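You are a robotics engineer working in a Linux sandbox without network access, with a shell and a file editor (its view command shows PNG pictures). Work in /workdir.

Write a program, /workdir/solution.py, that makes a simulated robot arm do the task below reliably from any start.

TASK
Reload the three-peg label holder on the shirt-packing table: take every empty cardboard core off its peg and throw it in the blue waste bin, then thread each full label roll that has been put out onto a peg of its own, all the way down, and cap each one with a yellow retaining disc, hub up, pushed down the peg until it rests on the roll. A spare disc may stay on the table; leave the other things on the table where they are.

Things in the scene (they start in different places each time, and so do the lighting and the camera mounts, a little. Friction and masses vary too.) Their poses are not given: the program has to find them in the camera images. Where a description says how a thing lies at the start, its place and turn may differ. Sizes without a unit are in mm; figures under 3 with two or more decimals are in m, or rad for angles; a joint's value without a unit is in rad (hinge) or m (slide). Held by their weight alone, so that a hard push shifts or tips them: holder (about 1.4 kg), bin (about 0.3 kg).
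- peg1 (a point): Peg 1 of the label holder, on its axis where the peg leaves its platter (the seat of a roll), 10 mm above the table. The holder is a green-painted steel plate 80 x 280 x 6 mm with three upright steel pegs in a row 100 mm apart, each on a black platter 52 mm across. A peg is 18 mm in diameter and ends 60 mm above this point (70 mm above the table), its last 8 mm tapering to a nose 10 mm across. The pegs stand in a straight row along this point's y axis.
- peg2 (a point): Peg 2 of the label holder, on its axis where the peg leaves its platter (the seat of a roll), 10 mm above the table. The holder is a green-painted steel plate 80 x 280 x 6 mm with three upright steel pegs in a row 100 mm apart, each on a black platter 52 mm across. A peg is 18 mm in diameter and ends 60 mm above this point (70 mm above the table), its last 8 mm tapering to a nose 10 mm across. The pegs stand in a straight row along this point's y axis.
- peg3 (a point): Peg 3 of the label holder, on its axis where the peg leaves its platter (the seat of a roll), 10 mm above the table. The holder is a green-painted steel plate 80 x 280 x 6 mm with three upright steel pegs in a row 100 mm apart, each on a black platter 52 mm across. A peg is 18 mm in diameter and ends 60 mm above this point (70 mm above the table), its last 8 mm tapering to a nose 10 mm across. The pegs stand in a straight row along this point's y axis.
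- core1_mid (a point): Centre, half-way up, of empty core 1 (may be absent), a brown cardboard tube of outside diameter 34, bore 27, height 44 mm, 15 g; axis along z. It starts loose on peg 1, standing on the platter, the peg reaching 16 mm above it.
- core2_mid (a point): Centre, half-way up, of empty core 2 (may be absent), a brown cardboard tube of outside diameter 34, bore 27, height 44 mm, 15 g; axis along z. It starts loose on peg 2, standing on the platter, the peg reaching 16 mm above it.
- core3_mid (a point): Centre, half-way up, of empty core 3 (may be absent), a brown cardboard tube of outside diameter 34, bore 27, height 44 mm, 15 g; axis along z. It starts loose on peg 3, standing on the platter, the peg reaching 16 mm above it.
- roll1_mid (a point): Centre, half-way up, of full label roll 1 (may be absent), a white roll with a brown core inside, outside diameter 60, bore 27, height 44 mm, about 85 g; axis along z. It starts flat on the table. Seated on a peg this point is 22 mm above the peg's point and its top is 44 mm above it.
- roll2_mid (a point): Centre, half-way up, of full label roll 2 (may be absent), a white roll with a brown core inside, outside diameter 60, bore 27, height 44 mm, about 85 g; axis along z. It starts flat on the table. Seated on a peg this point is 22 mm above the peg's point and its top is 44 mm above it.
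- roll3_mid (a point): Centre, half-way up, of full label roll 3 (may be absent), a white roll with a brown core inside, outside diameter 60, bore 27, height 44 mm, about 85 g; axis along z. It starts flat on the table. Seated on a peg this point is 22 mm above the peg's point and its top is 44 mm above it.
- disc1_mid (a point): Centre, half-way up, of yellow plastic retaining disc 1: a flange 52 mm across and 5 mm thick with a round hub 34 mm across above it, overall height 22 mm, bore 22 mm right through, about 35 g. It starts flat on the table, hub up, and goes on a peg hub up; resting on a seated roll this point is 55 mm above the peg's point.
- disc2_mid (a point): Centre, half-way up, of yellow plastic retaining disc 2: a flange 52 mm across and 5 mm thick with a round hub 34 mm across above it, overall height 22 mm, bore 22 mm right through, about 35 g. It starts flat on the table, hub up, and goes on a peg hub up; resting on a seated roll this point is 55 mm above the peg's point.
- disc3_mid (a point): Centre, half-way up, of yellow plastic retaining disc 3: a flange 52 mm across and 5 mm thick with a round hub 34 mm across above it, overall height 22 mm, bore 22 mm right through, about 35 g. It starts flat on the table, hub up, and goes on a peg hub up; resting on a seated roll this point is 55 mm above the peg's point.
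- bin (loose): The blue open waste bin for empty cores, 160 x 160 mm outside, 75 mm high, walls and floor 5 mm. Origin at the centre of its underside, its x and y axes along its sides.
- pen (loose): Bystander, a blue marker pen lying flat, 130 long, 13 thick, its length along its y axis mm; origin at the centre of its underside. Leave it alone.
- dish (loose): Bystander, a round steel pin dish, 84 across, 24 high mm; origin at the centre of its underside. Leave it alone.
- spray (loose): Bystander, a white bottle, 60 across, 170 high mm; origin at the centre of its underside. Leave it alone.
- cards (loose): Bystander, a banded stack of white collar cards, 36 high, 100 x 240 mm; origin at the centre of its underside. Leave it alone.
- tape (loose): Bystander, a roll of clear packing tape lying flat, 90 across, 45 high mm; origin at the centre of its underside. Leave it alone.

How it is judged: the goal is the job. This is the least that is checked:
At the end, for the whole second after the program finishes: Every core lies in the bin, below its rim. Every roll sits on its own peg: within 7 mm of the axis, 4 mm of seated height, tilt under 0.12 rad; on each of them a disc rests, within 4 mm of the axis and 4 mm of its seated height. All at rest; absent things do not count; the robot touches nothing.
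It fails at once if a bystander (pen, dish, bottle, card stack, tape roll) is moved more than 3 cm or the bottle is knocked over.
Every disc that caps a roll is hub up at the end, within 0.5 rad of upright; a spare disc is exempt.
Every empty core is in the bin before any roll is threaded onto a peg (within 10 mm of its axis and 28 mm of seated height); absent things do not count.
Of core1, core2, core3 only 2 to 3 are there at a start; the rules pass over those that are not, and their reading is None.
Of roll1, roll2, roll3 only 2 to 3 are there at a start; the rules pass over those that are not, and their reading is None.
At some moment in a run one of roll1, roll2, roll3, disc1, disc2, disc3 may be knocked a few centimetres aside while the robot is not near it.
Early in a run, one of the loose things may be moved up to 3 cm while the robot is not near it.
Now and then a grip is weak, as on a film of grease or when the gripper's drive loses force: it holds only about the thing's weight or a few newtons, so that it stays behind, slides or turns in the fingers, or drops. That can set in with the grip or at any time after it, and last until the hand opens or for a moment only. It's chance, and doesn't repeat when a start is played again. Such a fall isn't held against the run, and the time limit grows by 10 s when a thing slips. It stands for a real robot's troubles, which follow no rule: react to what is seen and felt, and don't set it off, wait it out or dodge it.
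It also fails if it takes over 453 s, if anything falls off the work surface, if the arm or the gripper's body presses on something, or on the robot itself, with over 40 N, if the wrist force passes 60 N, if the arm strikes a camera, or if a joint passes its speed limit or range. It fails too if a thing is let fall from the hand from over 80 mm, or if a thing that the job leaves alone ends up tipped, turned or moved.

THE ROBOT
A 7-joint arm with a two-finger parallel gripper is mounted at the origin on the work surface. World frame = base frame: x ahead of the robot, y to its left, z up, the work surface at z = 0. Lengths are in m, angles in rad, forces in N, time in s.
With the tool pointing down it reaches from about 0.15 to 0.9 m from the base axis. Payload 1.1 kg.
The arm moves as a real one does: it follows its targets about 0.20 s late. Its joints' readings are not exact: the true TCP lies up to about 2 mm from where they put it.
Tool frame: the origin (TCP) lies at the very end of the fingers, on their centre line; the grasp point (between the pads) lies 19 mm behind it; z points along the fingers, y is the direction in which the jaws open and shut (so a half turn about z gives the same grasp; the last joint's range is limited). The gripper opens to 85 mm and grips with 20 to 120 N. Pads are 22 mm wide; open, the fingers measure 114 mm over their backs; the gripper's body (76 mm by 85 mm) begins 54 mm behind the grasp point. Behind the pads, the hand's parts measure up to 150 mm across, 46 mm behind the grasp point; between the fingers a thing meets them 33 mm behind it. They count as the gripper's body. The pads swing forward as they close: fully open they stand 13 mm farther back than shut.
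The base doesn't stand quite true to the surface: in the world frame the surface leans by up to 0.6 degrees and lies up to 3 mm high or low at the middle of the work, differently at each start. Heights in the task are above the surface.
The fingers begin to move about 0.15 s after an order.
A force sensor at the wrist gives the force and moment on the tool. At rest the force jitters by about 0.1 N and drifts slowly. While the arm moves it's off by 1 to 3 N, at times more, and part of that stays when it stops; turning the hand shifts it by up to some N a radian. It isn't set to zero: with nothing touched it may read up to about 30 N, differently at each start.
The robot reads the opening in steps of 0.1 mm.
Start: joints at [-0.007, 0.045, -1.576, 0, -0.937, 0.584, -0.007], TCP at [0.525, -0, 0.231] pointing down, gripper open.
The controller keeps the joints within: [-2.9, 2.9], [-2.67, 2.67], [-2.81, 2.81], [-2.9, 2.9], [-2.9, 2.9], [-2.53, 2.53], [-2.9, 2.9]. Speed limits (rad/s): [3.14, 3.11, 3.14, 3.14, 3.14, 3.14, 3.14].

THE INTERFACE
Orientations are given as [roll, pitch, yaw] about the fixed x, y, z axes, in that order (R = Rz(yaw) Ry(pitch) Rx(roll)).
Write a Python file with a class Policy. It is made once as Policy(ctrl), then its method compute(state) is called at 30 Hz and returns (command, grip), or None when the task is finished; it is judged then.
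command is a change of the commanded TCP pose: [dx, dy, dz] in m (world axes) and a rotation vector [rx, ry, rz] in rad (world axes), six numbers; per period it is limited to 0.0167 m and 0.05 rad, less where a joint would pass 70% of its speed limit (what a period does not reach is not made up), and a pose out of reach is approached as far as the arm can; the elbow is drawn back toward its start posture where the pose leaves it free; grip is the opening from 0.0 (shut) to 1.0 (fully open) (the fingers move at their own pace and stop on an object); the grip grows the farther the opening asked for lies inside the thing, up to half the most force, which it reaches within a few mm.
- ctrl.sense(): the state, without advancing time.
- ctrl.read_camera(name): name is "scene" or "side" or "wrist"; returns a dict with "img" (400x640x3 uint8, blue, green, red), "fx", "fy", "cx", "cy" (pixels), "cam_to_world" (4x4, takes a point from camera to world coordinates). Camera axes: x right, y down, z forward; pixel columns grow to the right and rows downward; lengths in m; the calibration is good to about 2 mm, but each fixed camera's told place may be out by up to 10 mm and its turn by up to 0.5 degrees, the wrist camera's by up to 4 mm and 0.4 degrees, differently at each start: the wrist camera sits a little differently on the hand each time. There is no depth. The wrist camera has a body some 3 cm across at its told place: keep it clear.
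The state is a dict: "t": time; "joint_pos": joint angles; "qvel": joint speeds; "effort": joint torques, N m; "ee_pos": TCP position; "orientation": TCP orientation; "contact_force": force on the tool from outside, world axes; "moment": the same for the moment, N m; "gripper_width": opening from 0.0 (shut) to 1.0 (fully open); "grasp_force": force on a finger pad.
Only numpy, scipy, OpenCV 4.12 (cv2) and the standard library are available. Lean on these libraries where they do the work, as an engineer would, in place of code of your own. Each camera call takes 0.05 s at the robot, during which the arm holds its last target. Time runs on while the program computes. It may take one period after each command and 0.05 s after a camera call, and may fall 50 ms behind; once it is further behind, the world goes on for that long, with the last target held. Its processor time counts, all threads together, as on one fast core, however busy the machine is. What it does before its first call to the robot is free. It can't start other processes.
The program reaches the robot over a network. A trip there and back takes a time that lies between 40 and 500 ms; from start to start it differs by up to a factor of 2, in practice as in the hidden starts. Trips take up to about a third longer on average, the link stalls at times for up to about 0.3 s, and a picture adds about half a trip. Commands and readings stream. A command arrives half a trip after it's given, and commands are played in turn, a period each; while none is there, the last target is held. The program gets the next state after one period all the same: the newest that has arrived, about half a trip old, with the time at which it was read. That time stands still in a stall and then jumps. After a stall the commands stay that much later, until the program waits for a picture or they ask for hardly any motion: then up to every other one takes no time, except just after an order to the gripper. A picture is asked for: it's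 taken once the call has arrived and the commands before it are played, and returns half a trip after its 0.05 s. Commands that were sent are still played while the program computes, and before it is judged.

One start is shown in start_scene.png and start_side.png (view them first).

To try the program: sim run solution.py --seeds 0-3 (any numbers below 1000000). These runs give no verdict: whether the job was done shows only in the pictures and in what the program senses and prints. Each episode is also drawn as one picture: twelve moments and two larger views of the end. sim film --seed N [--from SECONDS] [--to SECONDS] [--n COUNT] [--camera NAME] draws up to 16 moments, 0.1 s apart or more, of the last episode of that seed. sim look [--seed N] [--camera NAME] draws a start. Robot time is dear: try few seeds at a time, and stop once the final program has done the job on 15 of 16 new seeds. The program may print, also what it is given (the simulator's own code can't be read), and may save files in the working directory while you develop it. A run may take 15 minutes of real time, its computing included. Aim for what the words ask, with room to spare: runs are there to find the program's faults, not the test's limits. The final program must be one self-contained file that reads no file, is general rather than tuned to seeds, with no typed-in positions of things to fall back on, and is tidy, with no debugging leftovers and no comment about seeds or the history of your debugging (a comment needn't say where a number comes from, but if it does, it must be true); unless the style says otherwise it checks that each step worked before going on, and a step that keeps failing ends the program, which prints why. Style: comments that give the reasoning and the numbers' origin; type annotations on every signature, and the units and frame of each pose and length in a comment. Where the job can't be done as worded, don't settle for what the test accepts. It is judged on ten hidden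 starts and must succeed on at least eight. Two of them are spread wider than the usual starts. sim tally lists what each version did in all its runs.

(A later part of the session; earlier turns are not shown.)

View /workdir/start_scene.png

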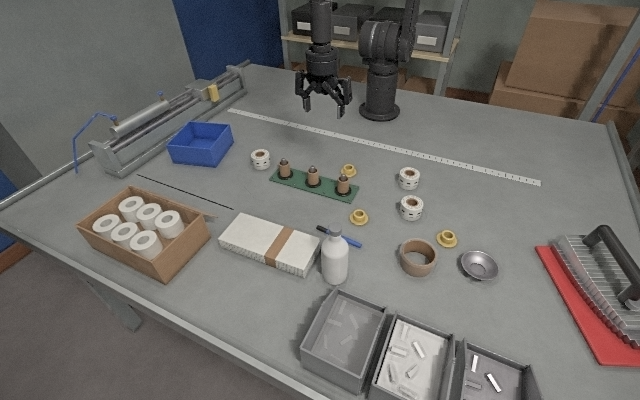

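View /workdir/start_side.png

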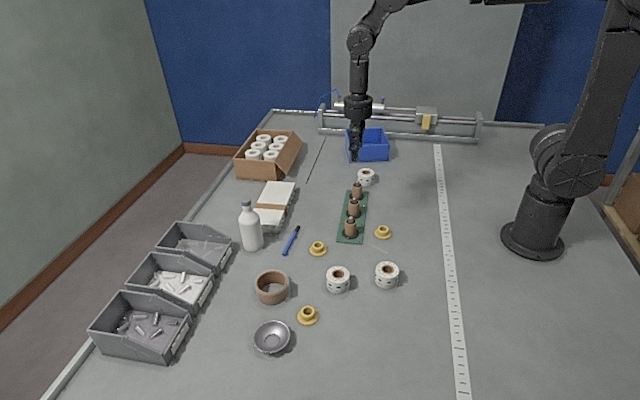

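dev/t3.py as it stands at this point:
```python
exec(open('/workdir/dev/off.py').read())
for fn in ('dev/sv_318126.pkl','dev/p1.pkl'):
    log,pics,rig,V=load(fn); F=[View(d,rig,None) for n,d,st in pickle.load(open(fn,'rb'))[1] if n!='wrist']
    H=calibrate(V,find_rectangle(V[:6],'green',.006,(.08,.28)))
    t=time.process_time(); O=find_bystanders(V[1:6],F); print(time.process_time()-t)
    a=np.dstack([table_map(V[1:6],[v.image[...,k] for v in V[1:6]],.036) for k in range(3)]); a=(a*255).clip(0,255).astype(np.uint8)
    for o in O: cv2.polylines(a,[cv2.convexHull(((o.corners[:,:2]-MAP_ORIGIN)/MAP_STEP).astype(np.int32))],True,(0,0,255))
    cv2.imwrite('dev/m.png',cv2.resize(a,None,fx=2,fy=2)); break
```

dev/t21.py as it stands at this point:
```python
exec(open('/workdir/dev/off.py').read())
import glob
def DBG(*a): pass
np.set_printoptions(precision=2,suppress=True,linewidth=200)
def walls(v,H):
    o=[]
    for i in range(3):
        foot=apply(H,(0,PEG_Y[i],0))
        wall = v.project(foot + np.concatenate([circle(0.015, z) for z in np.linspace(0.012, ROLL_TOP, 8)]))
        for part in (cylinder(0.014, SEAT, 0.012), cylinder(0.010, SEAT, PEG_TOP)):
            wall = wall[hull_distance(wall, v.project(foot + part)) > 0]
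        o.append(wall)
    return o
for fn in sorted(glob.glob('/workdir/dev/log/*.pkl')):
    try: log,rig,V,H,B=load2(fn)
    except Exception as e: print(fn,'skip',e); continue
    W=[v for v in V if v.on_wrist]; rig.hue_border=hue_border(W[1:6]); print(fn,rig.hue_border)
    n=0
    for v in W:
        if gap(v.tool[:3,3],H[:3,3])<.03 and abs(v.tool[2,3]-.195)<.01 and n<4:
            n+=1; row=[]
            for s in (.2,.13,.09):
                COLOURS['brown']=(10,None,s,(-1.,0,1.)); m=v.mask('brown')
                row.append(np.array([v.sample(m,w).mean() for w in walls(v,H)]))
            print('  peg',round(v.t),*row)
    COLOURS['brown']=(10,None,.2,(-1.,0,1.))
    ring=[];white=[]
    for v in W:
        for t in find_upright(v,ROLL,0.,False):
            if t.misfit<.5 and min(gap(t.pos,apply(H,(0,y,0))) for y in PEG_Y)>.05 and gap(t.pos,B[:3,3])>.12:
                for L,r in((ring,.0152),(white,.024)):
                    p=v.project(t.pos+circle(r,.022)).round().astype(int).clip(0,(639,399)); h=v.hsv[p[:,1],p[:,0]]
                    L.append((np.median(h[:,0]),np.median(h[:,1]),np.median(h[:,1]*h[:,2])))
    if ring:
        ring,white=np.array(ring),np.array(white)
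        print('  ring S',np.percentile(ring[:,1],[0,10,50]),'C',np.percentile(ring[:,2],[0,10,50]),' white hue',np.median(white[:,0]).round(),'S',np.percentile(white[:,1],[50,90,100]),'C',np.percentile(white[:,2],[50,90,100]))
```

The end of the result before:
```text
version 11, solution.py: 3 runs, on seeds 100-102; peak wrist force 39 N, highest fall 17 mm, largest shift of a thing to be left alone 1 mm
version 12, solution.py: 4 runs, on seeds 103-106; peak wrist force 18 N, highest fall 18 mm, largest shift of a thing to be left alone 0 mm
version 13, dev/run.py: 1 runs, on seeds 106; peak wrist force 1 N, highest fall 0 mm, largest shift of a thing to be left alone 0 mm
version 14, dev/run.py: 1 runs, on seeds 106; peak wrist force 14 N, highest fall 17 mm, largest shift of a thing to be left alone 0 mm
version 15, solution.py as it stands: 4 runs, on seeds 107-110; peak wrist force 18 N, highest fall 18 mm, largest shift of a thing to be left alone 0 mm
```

```bash
cd /workdir && sim run solution.py --seeds 111-114; sim tally | tail -1
```

```text
seed 111: ran (234.42 s, 4.33 s of it while the program computed)
  peaks (forces smoothed over 0.04 s; joint_speed as a share of its limit): {'wrist_N': 13.78, 'joint_speed': 0.43}
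  printed:
      22.9 s  pegs: core, core, core; on the table: roll, disc, disc, disc, roll, roll, roll
      30.4 s  setback: the grip is weak
      45.7 s  1 of 3 cores in the bin
      52.2 s  setback: the grip is weak
      67.4 s  2 of 3 cores in the bin
      82.7 s  3 of 3 cores in the bin
     116.9 s  pegs: bare, bare, bare; on the table: disc, disc, roll, roll, disc, roll
     135.5 s  roll on peg 3
     153.3 s  roll on peg 2
     174.9 s  roll on peg 1
     192.4 s  disc on peg 3
     210.7 s  disc on peg 2
     230.3 s  disc on peg 1
     232.8 s  done; pegs: capped, capped, capped; 3 cores in the bin
seed 112: ran (225.12 s, 4.6 s of it while the program computed)
  peaks (forces smoothed over 0.04 s; joint_speed as a share of its limit): {'wrist_N': 16.57, 'joint_speed': 0.4}
  printed:
      23.9 s  pegs: core, core, core; on the table: roll, roll, roll, disc, disc, disc
      31.6 s  setback: the grip is weak
      48.1 s  1 of 3 cores in the bin
      64.2 s  2 of 3 cores in the bin
      80.7 s  3 of 3 cores in the bin
     103.2 s  pegs: bare, bare, bare; on the table: roll, roll, roll, disc, disc, disc
     126.0 s  roll on peg 3
     145.0 s  roll on peg 2
     166.9 s  roll on peg 1
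     184.7 s  disc on peg 2
     202.9 s  disc on peg 3
     220.9 s  disc on peg 1
     223.5 s  done; pegs: capped, capped, capped; 3 cores in the bin
seed 113: ran (176.37 s, 5.18 s of it while the program computed)
  peaks (forces smoothed over 0.04 s; joint_speed as a share of its limit): {'wrist_N': 26.84, 'joint_speed': 0.4}
  printed:
      23.3 s  pegs: core, core, core; on the table: roll, roll, disc, disc, disc
      39.8 s  1 of 3 cores in the bin
      55.4 s  2 of 3 cores in the bin
      71.2 s  3 of 3 cores in the bin
      93.6 s  pegs: bare, bare, bare; on the table: roll, roll, disc, disc, disc
     114.1 s  roll on peg 3
     135.7 s  roll on peg 2
     154.9 s  disc on peg 3
     172.8 s  disc on peg 2
     174.7 s  done; pegs: bare, capped, capped; 3 cores in the bin
seed 114: ran (231.6 s, 6.67 s of it while the program computed)
  peaks (forces smoothed over 0.04 s; joint_speed as a share of its limit): {'wrist_N': 13.69, 'joint_speed': 0.42}
  printed:
      21.9 s  pegs: core, core, core; on the table: roll, disc, disc, roll, roll, disc
      37.3 s  1 of 3 cores in the bin
      51.9 s  2 of 3 cores in the bin
      66.9 s  3 of 3 cores in the bin
      99.3 s  pegs: bare, bare, bare; on the table: roll, roll, disc, disc, disc
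     117.5 s  roll on peg 3
     134.2 s  roll on peg 2
     150.8 s  disc on peg 3
     168.2 s  disc on peg 2
     198.3 s  pegs: bare, capped, capped; on the table: disc
     229.5 s  pegs: bare, capped, capped; on the table: disc
     229.5 s  giving up: a roll is nowhere to be seen
seed 111 drawn, picture: /workdir/pics/film_35_111.png
seed 112 drawn, picture: /workdir/pics/film_35_112.png
seed 113 drawn, picture: /workdir/pics/film_35_113.png
seed 114 drawn, picture: /workdir/pics/film_35_114.png
4 run
version 15, solution.py as it stands: 8 runs, on seeds 107-114; peak wrist force 27 N, highest fall 18 mm, largest shift of a thing to be left alone 6 mm
```

View /workdir/pics/film_35_114.png

View /workdir/pics/film_35_111.png

View /workdir/pics/film_35_112.png

View /workdir/pics/film_35_113.png

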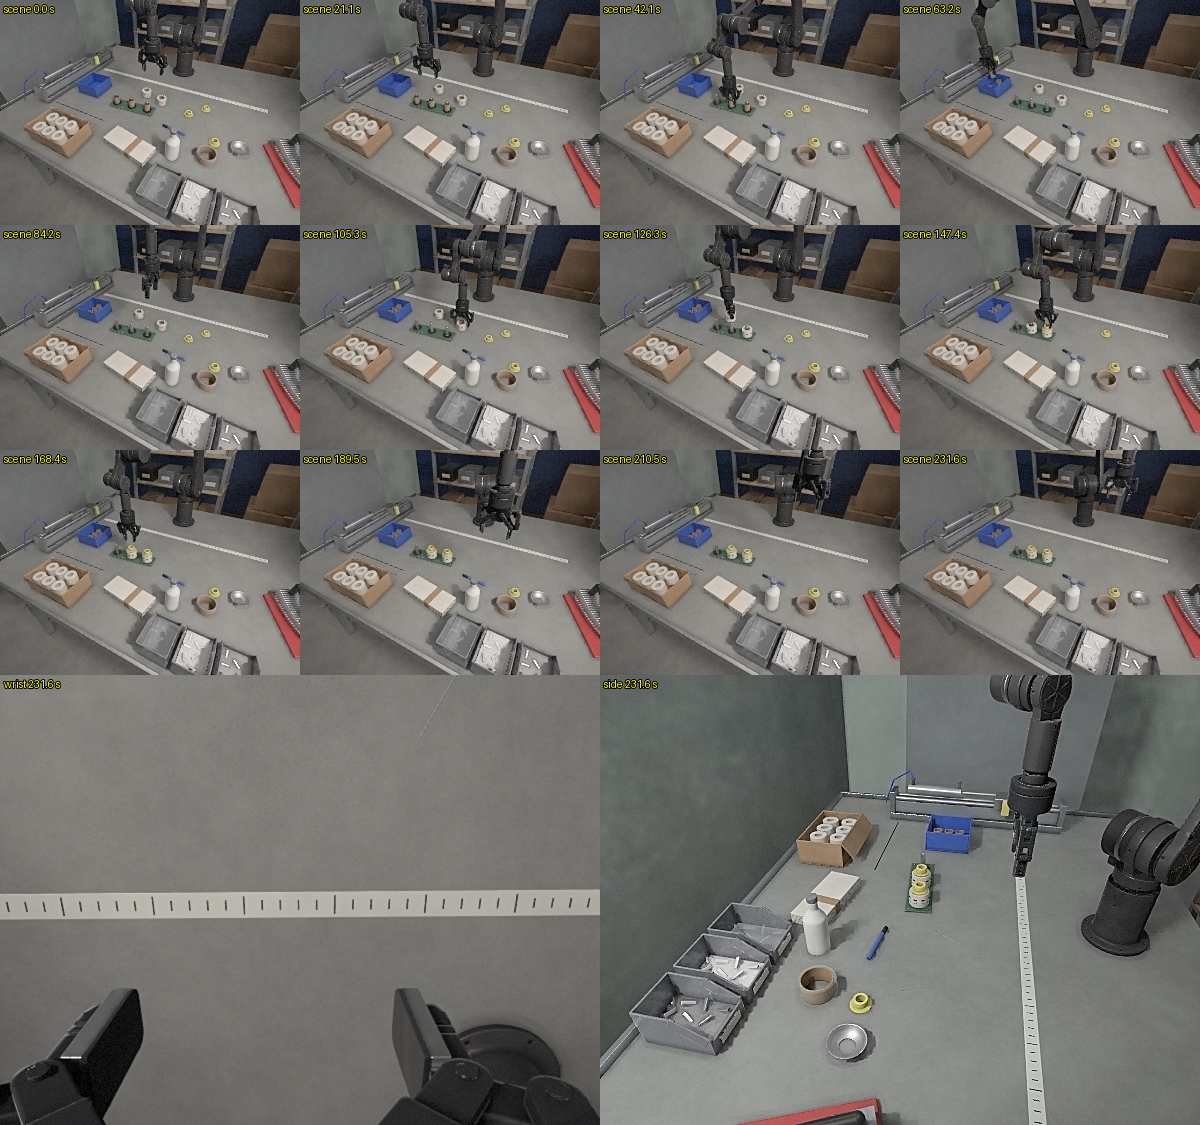

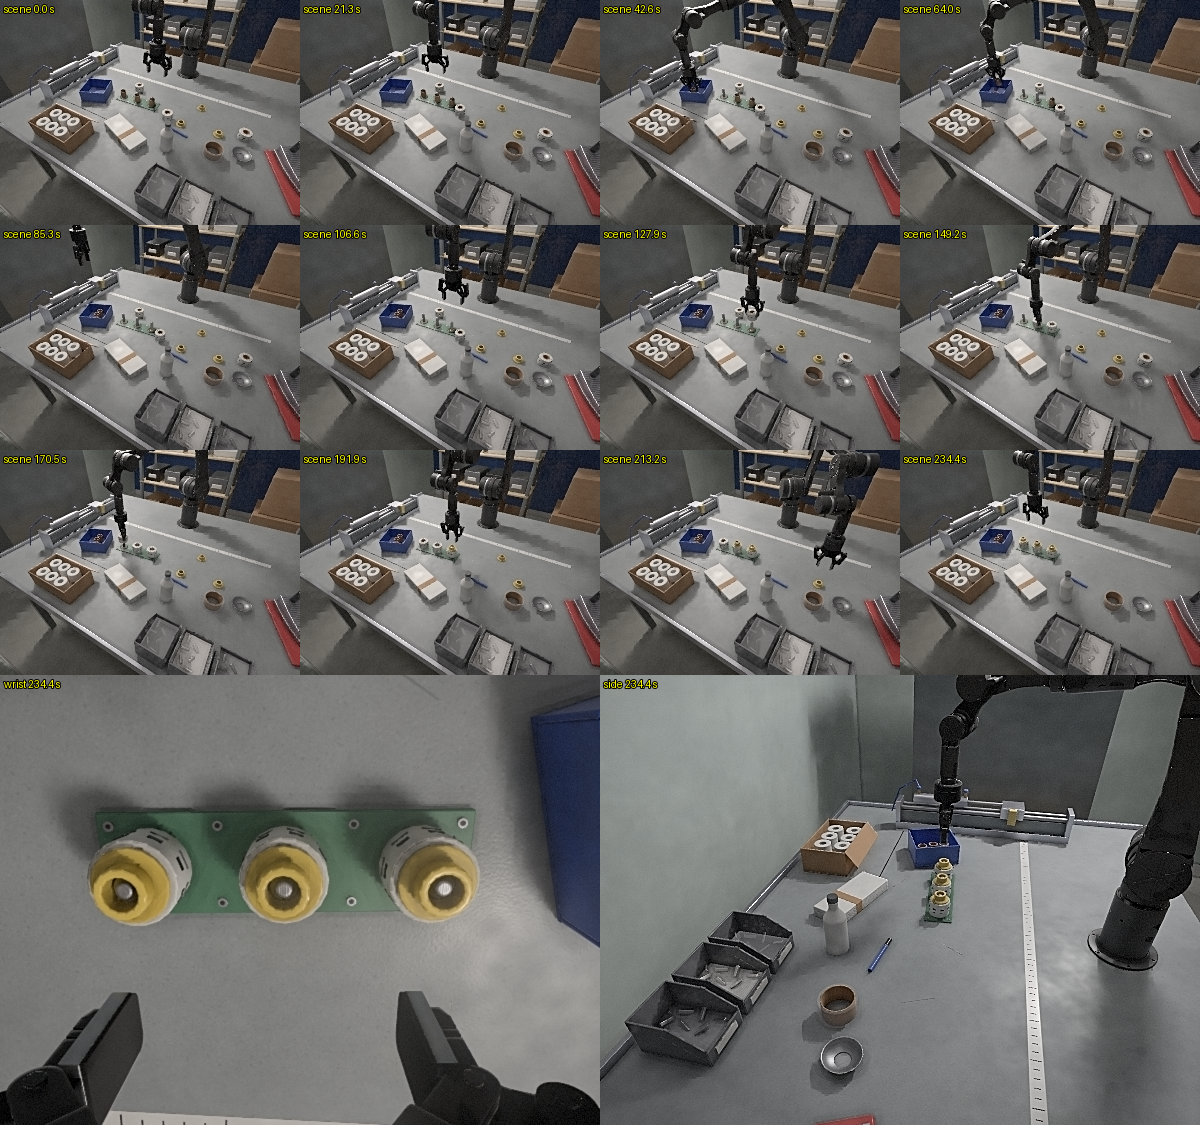

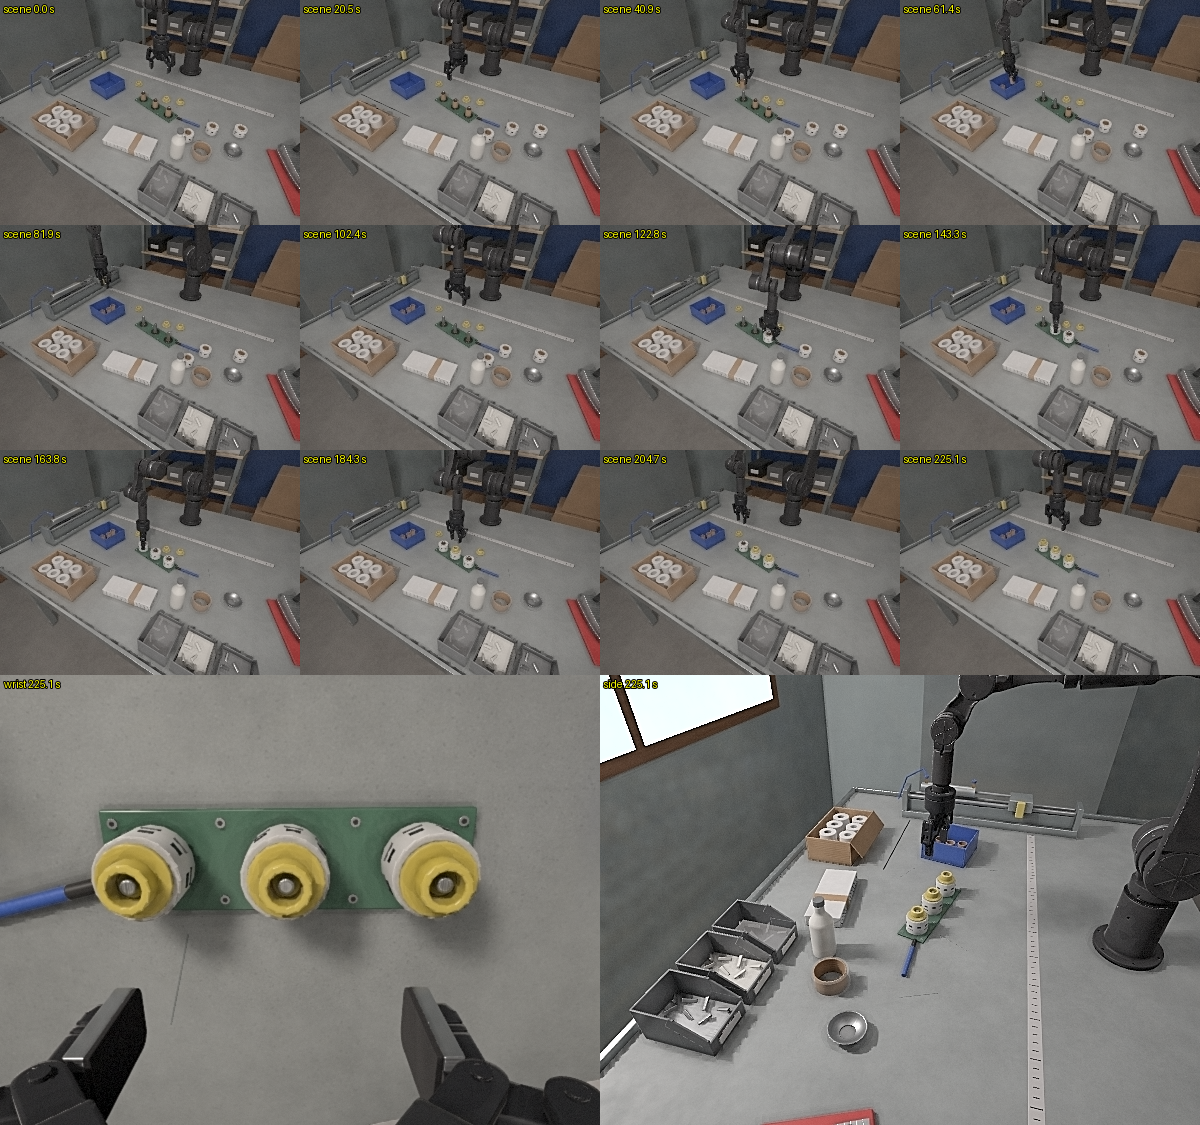

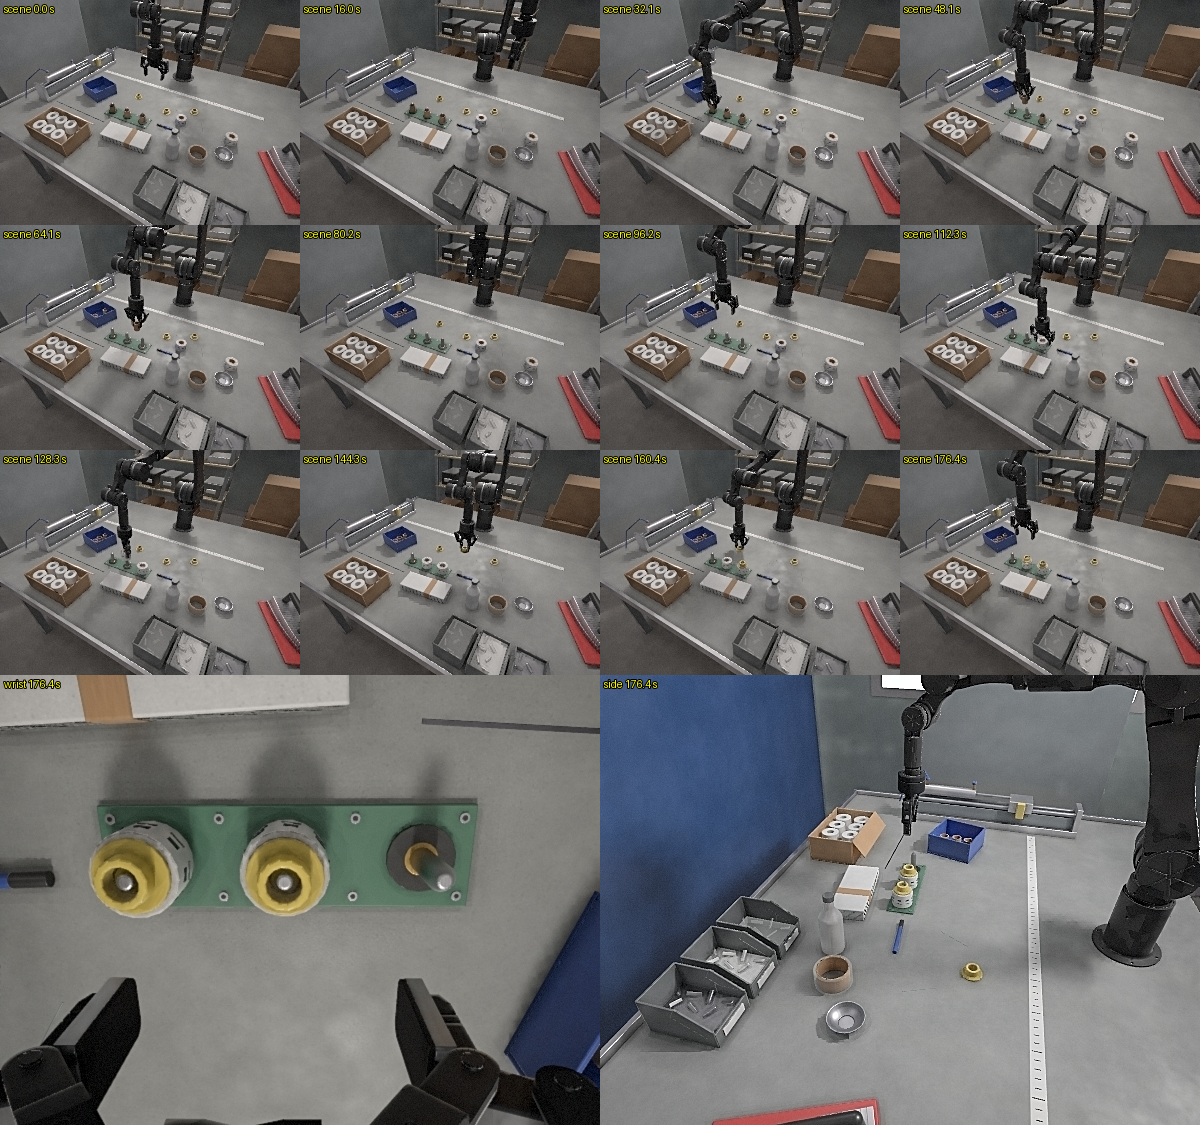

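```bash
cd /workdir && for s in 111 112 113 114; do sim film --seed $s --from 0 --to 0.05 --n 1 --camera side; sim film --seed $s --from 172 --to 172.05 --n 1 --camera side; done; python3 -c "
import cv2,glob
for f in sorted(glob.glob('pics/part_*_11?.png')): print(f,cv2.imread(f).shape)"
```

```text
picture: /workdir/pics/part_6_111.png
picture: /workdir/pics/part_7_111.png
picture: /workdir/pics/part_8_112.png
picture: /workdir/pics/part_9_112.png
picture: /workdir/pics/part_10_113.png
picture: /workdir/pics/part_11_113.png
picture: /workdir/pics/part_12_114.png
picture: /workdir/pics/part_13_114.png
pics/part_10_113.png (450, 1200, 3)
pics/part_11_113.png (450, 1200, 3)
pics/part_12_114.png (450, 1200, 3)
pics/part_13_114.png (450, 1200, 3)
pics/part_6_111.png (450, 1200, 3)
pics/part_7_111.png (450, 1200, 3)
pics/part_8_112.png (450, 1200, 3)
pics/part_9_112.png (450, 1200, 3)
```

```bash
cd /workdir && python3 -c "
import cv2,numpy as np
o=[]
for k,s in zip((6,8,10,12),(111,112,113,114)):
    a=cv2.imread(f'pics/part_{k}_{s}.png',0);b=cv2.imread(f'pics/part_{k+1}_{s}.png',0)
    o.append(cv2.resize(np.dstack([a,b,b])[170:400,170:440],None,fx=2.4,fy=2.4,interpolation=cv2.INTER_CUBIC))
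cv2.imwrite('dev/m.png',np.vstack([np.hstack(o[:2]),np.hstack(o[2:])]))"
```

View /workdir/dev/m.png

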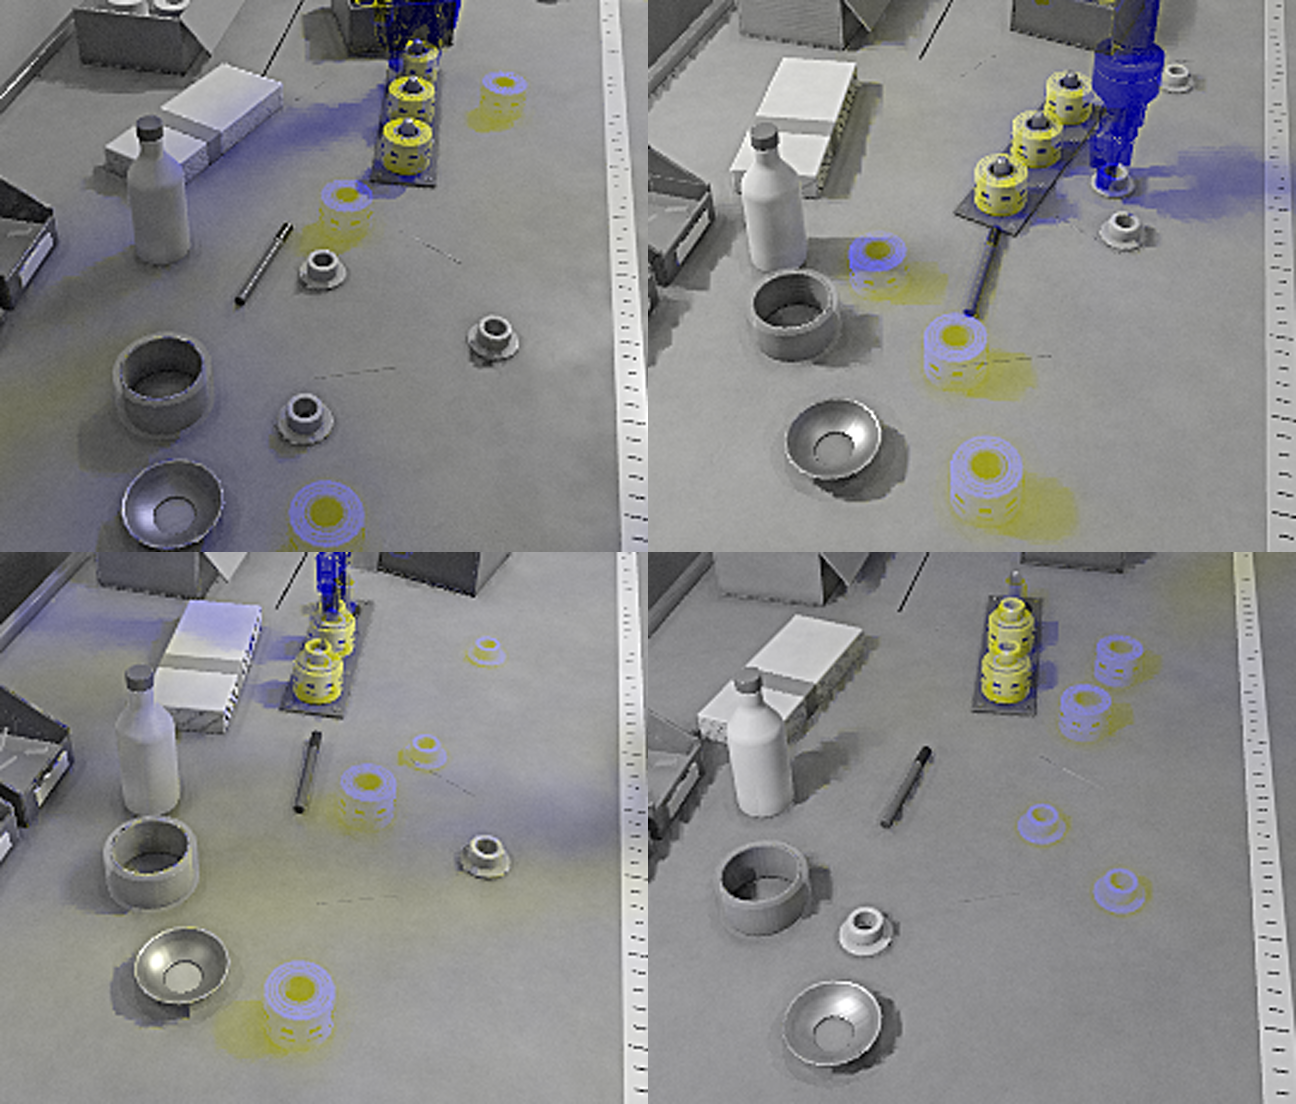

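```bash
cd /workdir && for t in 41 62 103 124 146 224; do sim film --seed 112 --from $t --to $t.05 --n 1 --camera side; done; python3 -c "
import cv2,numpy as np
a=cv2.imread('pics/part_8_112.png',0);o=[]
for k in range(14,20):
    b=cv2.imread(f'pics/part_{k}_112.png',0)
    o.append(cv2.resize(np.dstack([a,b,b])[250:340,250:350],None,fx=4.5,fy=4.5,interpolation=cv2.INTER_CUBIC))
cv2.imwrite('dev/m.png',np.vstack([np.hstack(o[:3]),np.hstack(o[3:])]))"
```

View /workdir/dev/m.png

```text
picture: /workdir/pics/part_14_112.png
picture: /workdir/pics/part_15_112.png
picture: /workdir/pics/part_16_112.png
picture: /workdir/pics/part_17_112.png
picture: /workdir/pics/part_18_112.png
picture: /workdir/pics/part_19_112.png
```

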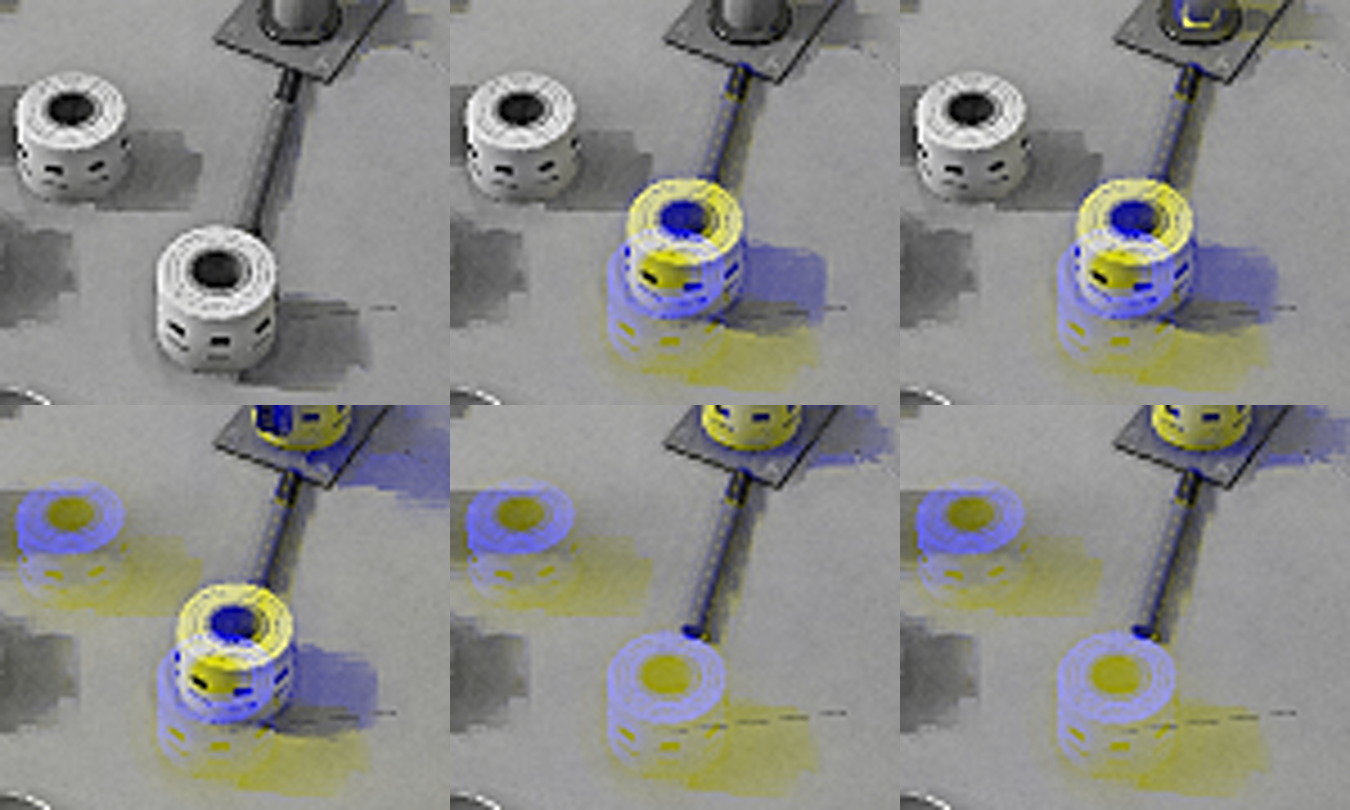

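```bash
cd /workdir && cat > dev/t27.py <<'EOF'
exec(open('/workdir/dev/off.py').read())
import glob
def DBG(*a): pass
for fn in sorted(glob.glob('/workdir/dev/log/*.pkl')):
    log,pics,(m,t,H,B)=pickle.load(open(fn,'rb'))
    st=log[0][0]; T=pose(st['ee_pos'],Rotation.from_euler('xyz',st['orientation']).as_rotvec())
    rig=Rig(np.linalg.inv(T)@pics[0][1]['cam_to_world'],m,t)
    P=[q for q in pics if q[0]=='wrist'][1:6]; W=[View(p[1],rig,p[2]['gripper_width']*.085) for p in P]; rig.hue_border=hue_border(W)
    for kind in(ROLL,DISC):
        cl=[]
        for j,v in enumerate(W):
            for t in find_upright(v,kind,0.,False):
                if (t.misfit<.3 or t.misfit<.7 and (kind is DISC or is_white(v,t))) and min(gap(t.pos,apply(H,(0,y,0))) for y in PEG_Y)>.05:
                    for c in cl:
                        if gap(c[0],t.pos)<.04: c[1].append(j); break
                    else: cl.append((t.pos,[j]))
        print(fn[-9:],kind.name,[((p[:2]*100).round().astype(int).tolist(),js,[j for j,v in enumerate(W) if v.sees(p+circle(kind.size/2,kind.half,8))]) for p,js in cl])
print('    ',*[f'{y*100:3.0f}' for y in np.arange(-.6,.66,.05)])
for x in np.arange(.2,.9,.05):
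    print(f'{x:.2f}',*[f'{sum(v.sees(np.array([x,y,0])+circle(.018,.044,8)) for v in W):3d}' for y in np.arange(-.6,.66,.05)])
cv2.imwrite('dev/m.png',np.vstack([np.hstack([p[1]['img'] for p in P[:2]]),np.hstack([p[1]['img'] for p in P[2:4]]),np.hstack([P[4][1]['img'],P[4][1]['img']*0])]))
EOF
OMP_NUM_THREADS=1 OPENBLAS_NUM_THREADS=1 python3 dev/t27.py
```

View /workdir/dev/m.png

```text
25805.pkl roll [([42, -6], [1, 4], [1, 4]), ([52, 40], [2, 3], [2, 3]), ([51, 29], [2, 3, 4], [2, 3, 4])]
25805.pkl disc [([39, -18], [1, 4], [1, 4]), ([41, 16], [2, 3, 4], [2, 3, 4]), ([39, 32], [3], [3])]
55145.pkl roll [([45, -16], [0, 1, 4], [0, 1, 4]), ([46, 6], [1, 2, 4], [1, 2, 3, 4]), ([42, -4], [1, 4], [1, 4])]
55145.pkl disc [([49, 50], [2, 3], [2, 3]), ([55, 35], [2, 3], [2, 3]), ([42, 32], [3], [3])]
01470.pkl roll [([44, 19], [1, 2, 3, 4], [1, 2, 3, 4]), ([41, -11], [1, 4], [1, 4]), ([52, 36], [2, 3], [2, 3])]
01470.pkl disc [([55, 27], [2, 3, 4], [2, 3, 4]), ([44, 8], [2, 4], [2, 4]), ([40, 44], [3], [3])]
36657.pkl roll [([53, -24], [0, 1], [0, 1]), ([43, -3], [1, 4], [1, 4]), ([49, 41], [2, 3], [2, 3])]
36657.pkl disc [([47, 6], [1, 2, 4], [1, 2, 4]), ([59, 28], [2, 3, 4], [2, 3, 4]), ([47, 27], [2, 3, 4], [2, 3, 4])]
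94981.pkl roll [([52, -17], [0, 1], [0, 1]), ([54, 30], [2, 3, 4], [2, 3, 4]), ([39, 25], [2, 3, 4], [2, 3, 4])]
94981.pkl disc [([47, 19], [1, 2, 3, 4], [1, 2, 3, 4]), ([46, 3], [1, 2, 4], [1, 2, 4]), ([49, 40], [2, 3], [2, 3])]
57460.pkl roll [([51, 18], [1, 2, 3, 4], [1, 2, 3, 4]), ([42, 9], [2, 4], [2, 4])]
57460.pkl disc [([37, -20], [1], [1]), ([65, 25], [2, 3, 4], [2, 3, 4]), ([41, 29], [3, 4], [3, 4])]
04061.pkl roll [([36, 27], [2, 4], [2, 4]), ([48, 24], [2, 3, 4], [2, 3, 4])]
04061.pkl disc [([54, -23], [0, 1], [0, 1]), ([49, 8], [1, 2, 4], [1, 2, 4]), ([43, 2], [2, 4], [2, 4])]
82608.pkl roll [([47, 5], [1, 2, 4], [1, 2, 4]), ([54, -6], [1, 4], [1, 4])]
82608.pkl disc [([43, 22], [1, 2, 3, 4], [1, 2, 3, 4]), ([62, 35], [2, 3], [2, 3]), ([41, 31], [3, 4], [3, 4])]
11769.pkl roll [([45, -24], [0, 1], [0, 1]), ([60, 30], [2, 3, 4], [2, 3, 4])]
11769.pkl disc [([55, 19], [1, 2, 3, 4], [1, 2, 3, 4]), ([50, 41], [2, 3], [2, 3]), ([47, 31], [2, 3, 4], [2, 3, 4])]
80450.pkl roll [([45, 19], [1, 2, 3, 4], [1, 2, 3, 4]), ([46, -5], [1, 4], [1, 4]), ([44, 35], [3], [3])]
80450.pkl disc [([53, 11], [1, 2, 3, 4], [1, 2, 3, 4]), ([44, -24], [1], [1]), ([59, 24], [2, 3, 4], [2, 3, 4])]
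50913.pkl roll [([49, 12], [1, 2, 3, 4], [1, 2, 3, 4]), ([40, -15], [1, 4], [1, 4]), ([42, 29], [3, 4], [3, 4])]
50913.pkl disc [([49, -2], [1, 4], [1, 4]), ([50, 37], [2, 3], [2, 3]), ([61, 27], [2, 3, 4], [2, 3, 4])]
11769.pkl roll [([45, -24], [0, 1], [0, 1]), ([60, 30], [2, 3, 4], [2, 3, 4])]
11769.pkl disc [([55, 19], [1, 2, 3, 4], [1, 2, 3, 4]), ([50, 41], [2, 3], [2, 3]), ([47, 31], [2, 3, 4], [2, 3, 4])]
30341.pkl roll [([54, -20], [0, 1], [0, 1]), ([42, 14], [2, 3, 4], [2, 3, 4])]
30341.pkl disc [([42, 29], [2, 3, 4], [3, 4]), ([49, 24], [2, 3, 4], [2, 3, 4]), ([42, 5], [2, 4], [2, 4])]
80450.pkl roll [([45, 19], [1, 2, 3, 4], [1, 2, 3, 4]), ([46, -5], [1, 4], [1, 4]), ([44, 35], [3], [3])]
80450.pkl disc [([53, 11], [1, 2, 3, 4], [1, 2, 3, 4]), ([44, -24], [1], [1]), ([59, 24], [2, 3, 4], [2, 3, 4])]
73879.pkl roll [([55, 39], [2, 3], [2, 3]), ([39, 19], [2, 3, 4], [2, 3, 4])]
73879.pkl disc [([43, -4], [0, 1, 4], [1, 4]), ([54, -15], [1, 4], [0, 1, 4]), ([52, 26], [2, 3, 4], [2, 3, 4])]
73879.pkl roll [([55, 39], [2, 3], [2, 3]), ([39, 19], [2, 3, 4], [2, 3, 4])]
73879.pkl disc [([43, -4], [0, 1, 4], [1, 4]), ([54, -15], [1, 4], [0, 1, 4]), ([52, 26], [2, 3, 4], [2, 3, 4])]
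     -60 -55 -50 -45 -40 -35 -30 -25 -20 -15 -10  -5   0   5  10  15  20  25  30  35  40  45  50  55  60  65
0.20   0   0   1   1   1   1   1   2   2   1   1   1   2   3   2   2   1   1   2   2   1   1   0   0   0   0
0.25   0   1   1   1   1   1   1   2   1   1   1   1   3   3   2   2   2   2   3   1   1   1   1   1   1   0
0.30   0   1   1   1   1   1   1   2   1   1   1   1   2   2   2   2   2   2   2   1   1   1   1   1   1   0
0.35   0   1   1   1   1   1   1   1   1   2   1   1   2   2   2   2   2   2   1   1   1   1   1   1   1   0
0.40   0   1   1   1   1   1   1   1   1   2   2   2   2   2   2   3   3   3   2   1   1   1   1   1   1   0
0.45   0   1   1   1   1   1   1   2   2   3   3   2   3   3   3   4   4   3   3   2   2   2   1   1   1   0
0.50   0   1   1   1   1   1   1   2   2   3   3   2   3   3   3   4   4   3   3   2   2   2   1   1   1   0
0.55   0   1   1   1   1   1   1   2   2   3   3   2   3   3   3   4   4   3   3   2   2   2   1   1   1   0
0.60   0   1   1   1   1   1   1   2   2   3   3   2   3   3   3   4   4   3   3   2   2   2   1   1   1   0
0.65   0   1   1   1   1   1   1   2   2   3   3   2   3   3   3   4   4   3   3   2   2   2   1   1   1   0
0.70   0   1   1   1   1   1   1   2   2   2   2   1   2   3   3   3   3   2   2   2   2   2   1   1   1   0
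0.75   0   1   1   1   1   1   1   1   1   1   1   1   1   2   2   2   3   2   1   1   1   2   1   1   1   0
0.80   0   1   1   1   1   1   1   1   1   1   1   1   2   2   2   2   2   2   2   1   1   1   1   1   1   0
0.85   0   1   1   1   1   1   1   2   1   1   1   1   3   2   2   2   2   2   3   1   1   1   1   1   1   0
```

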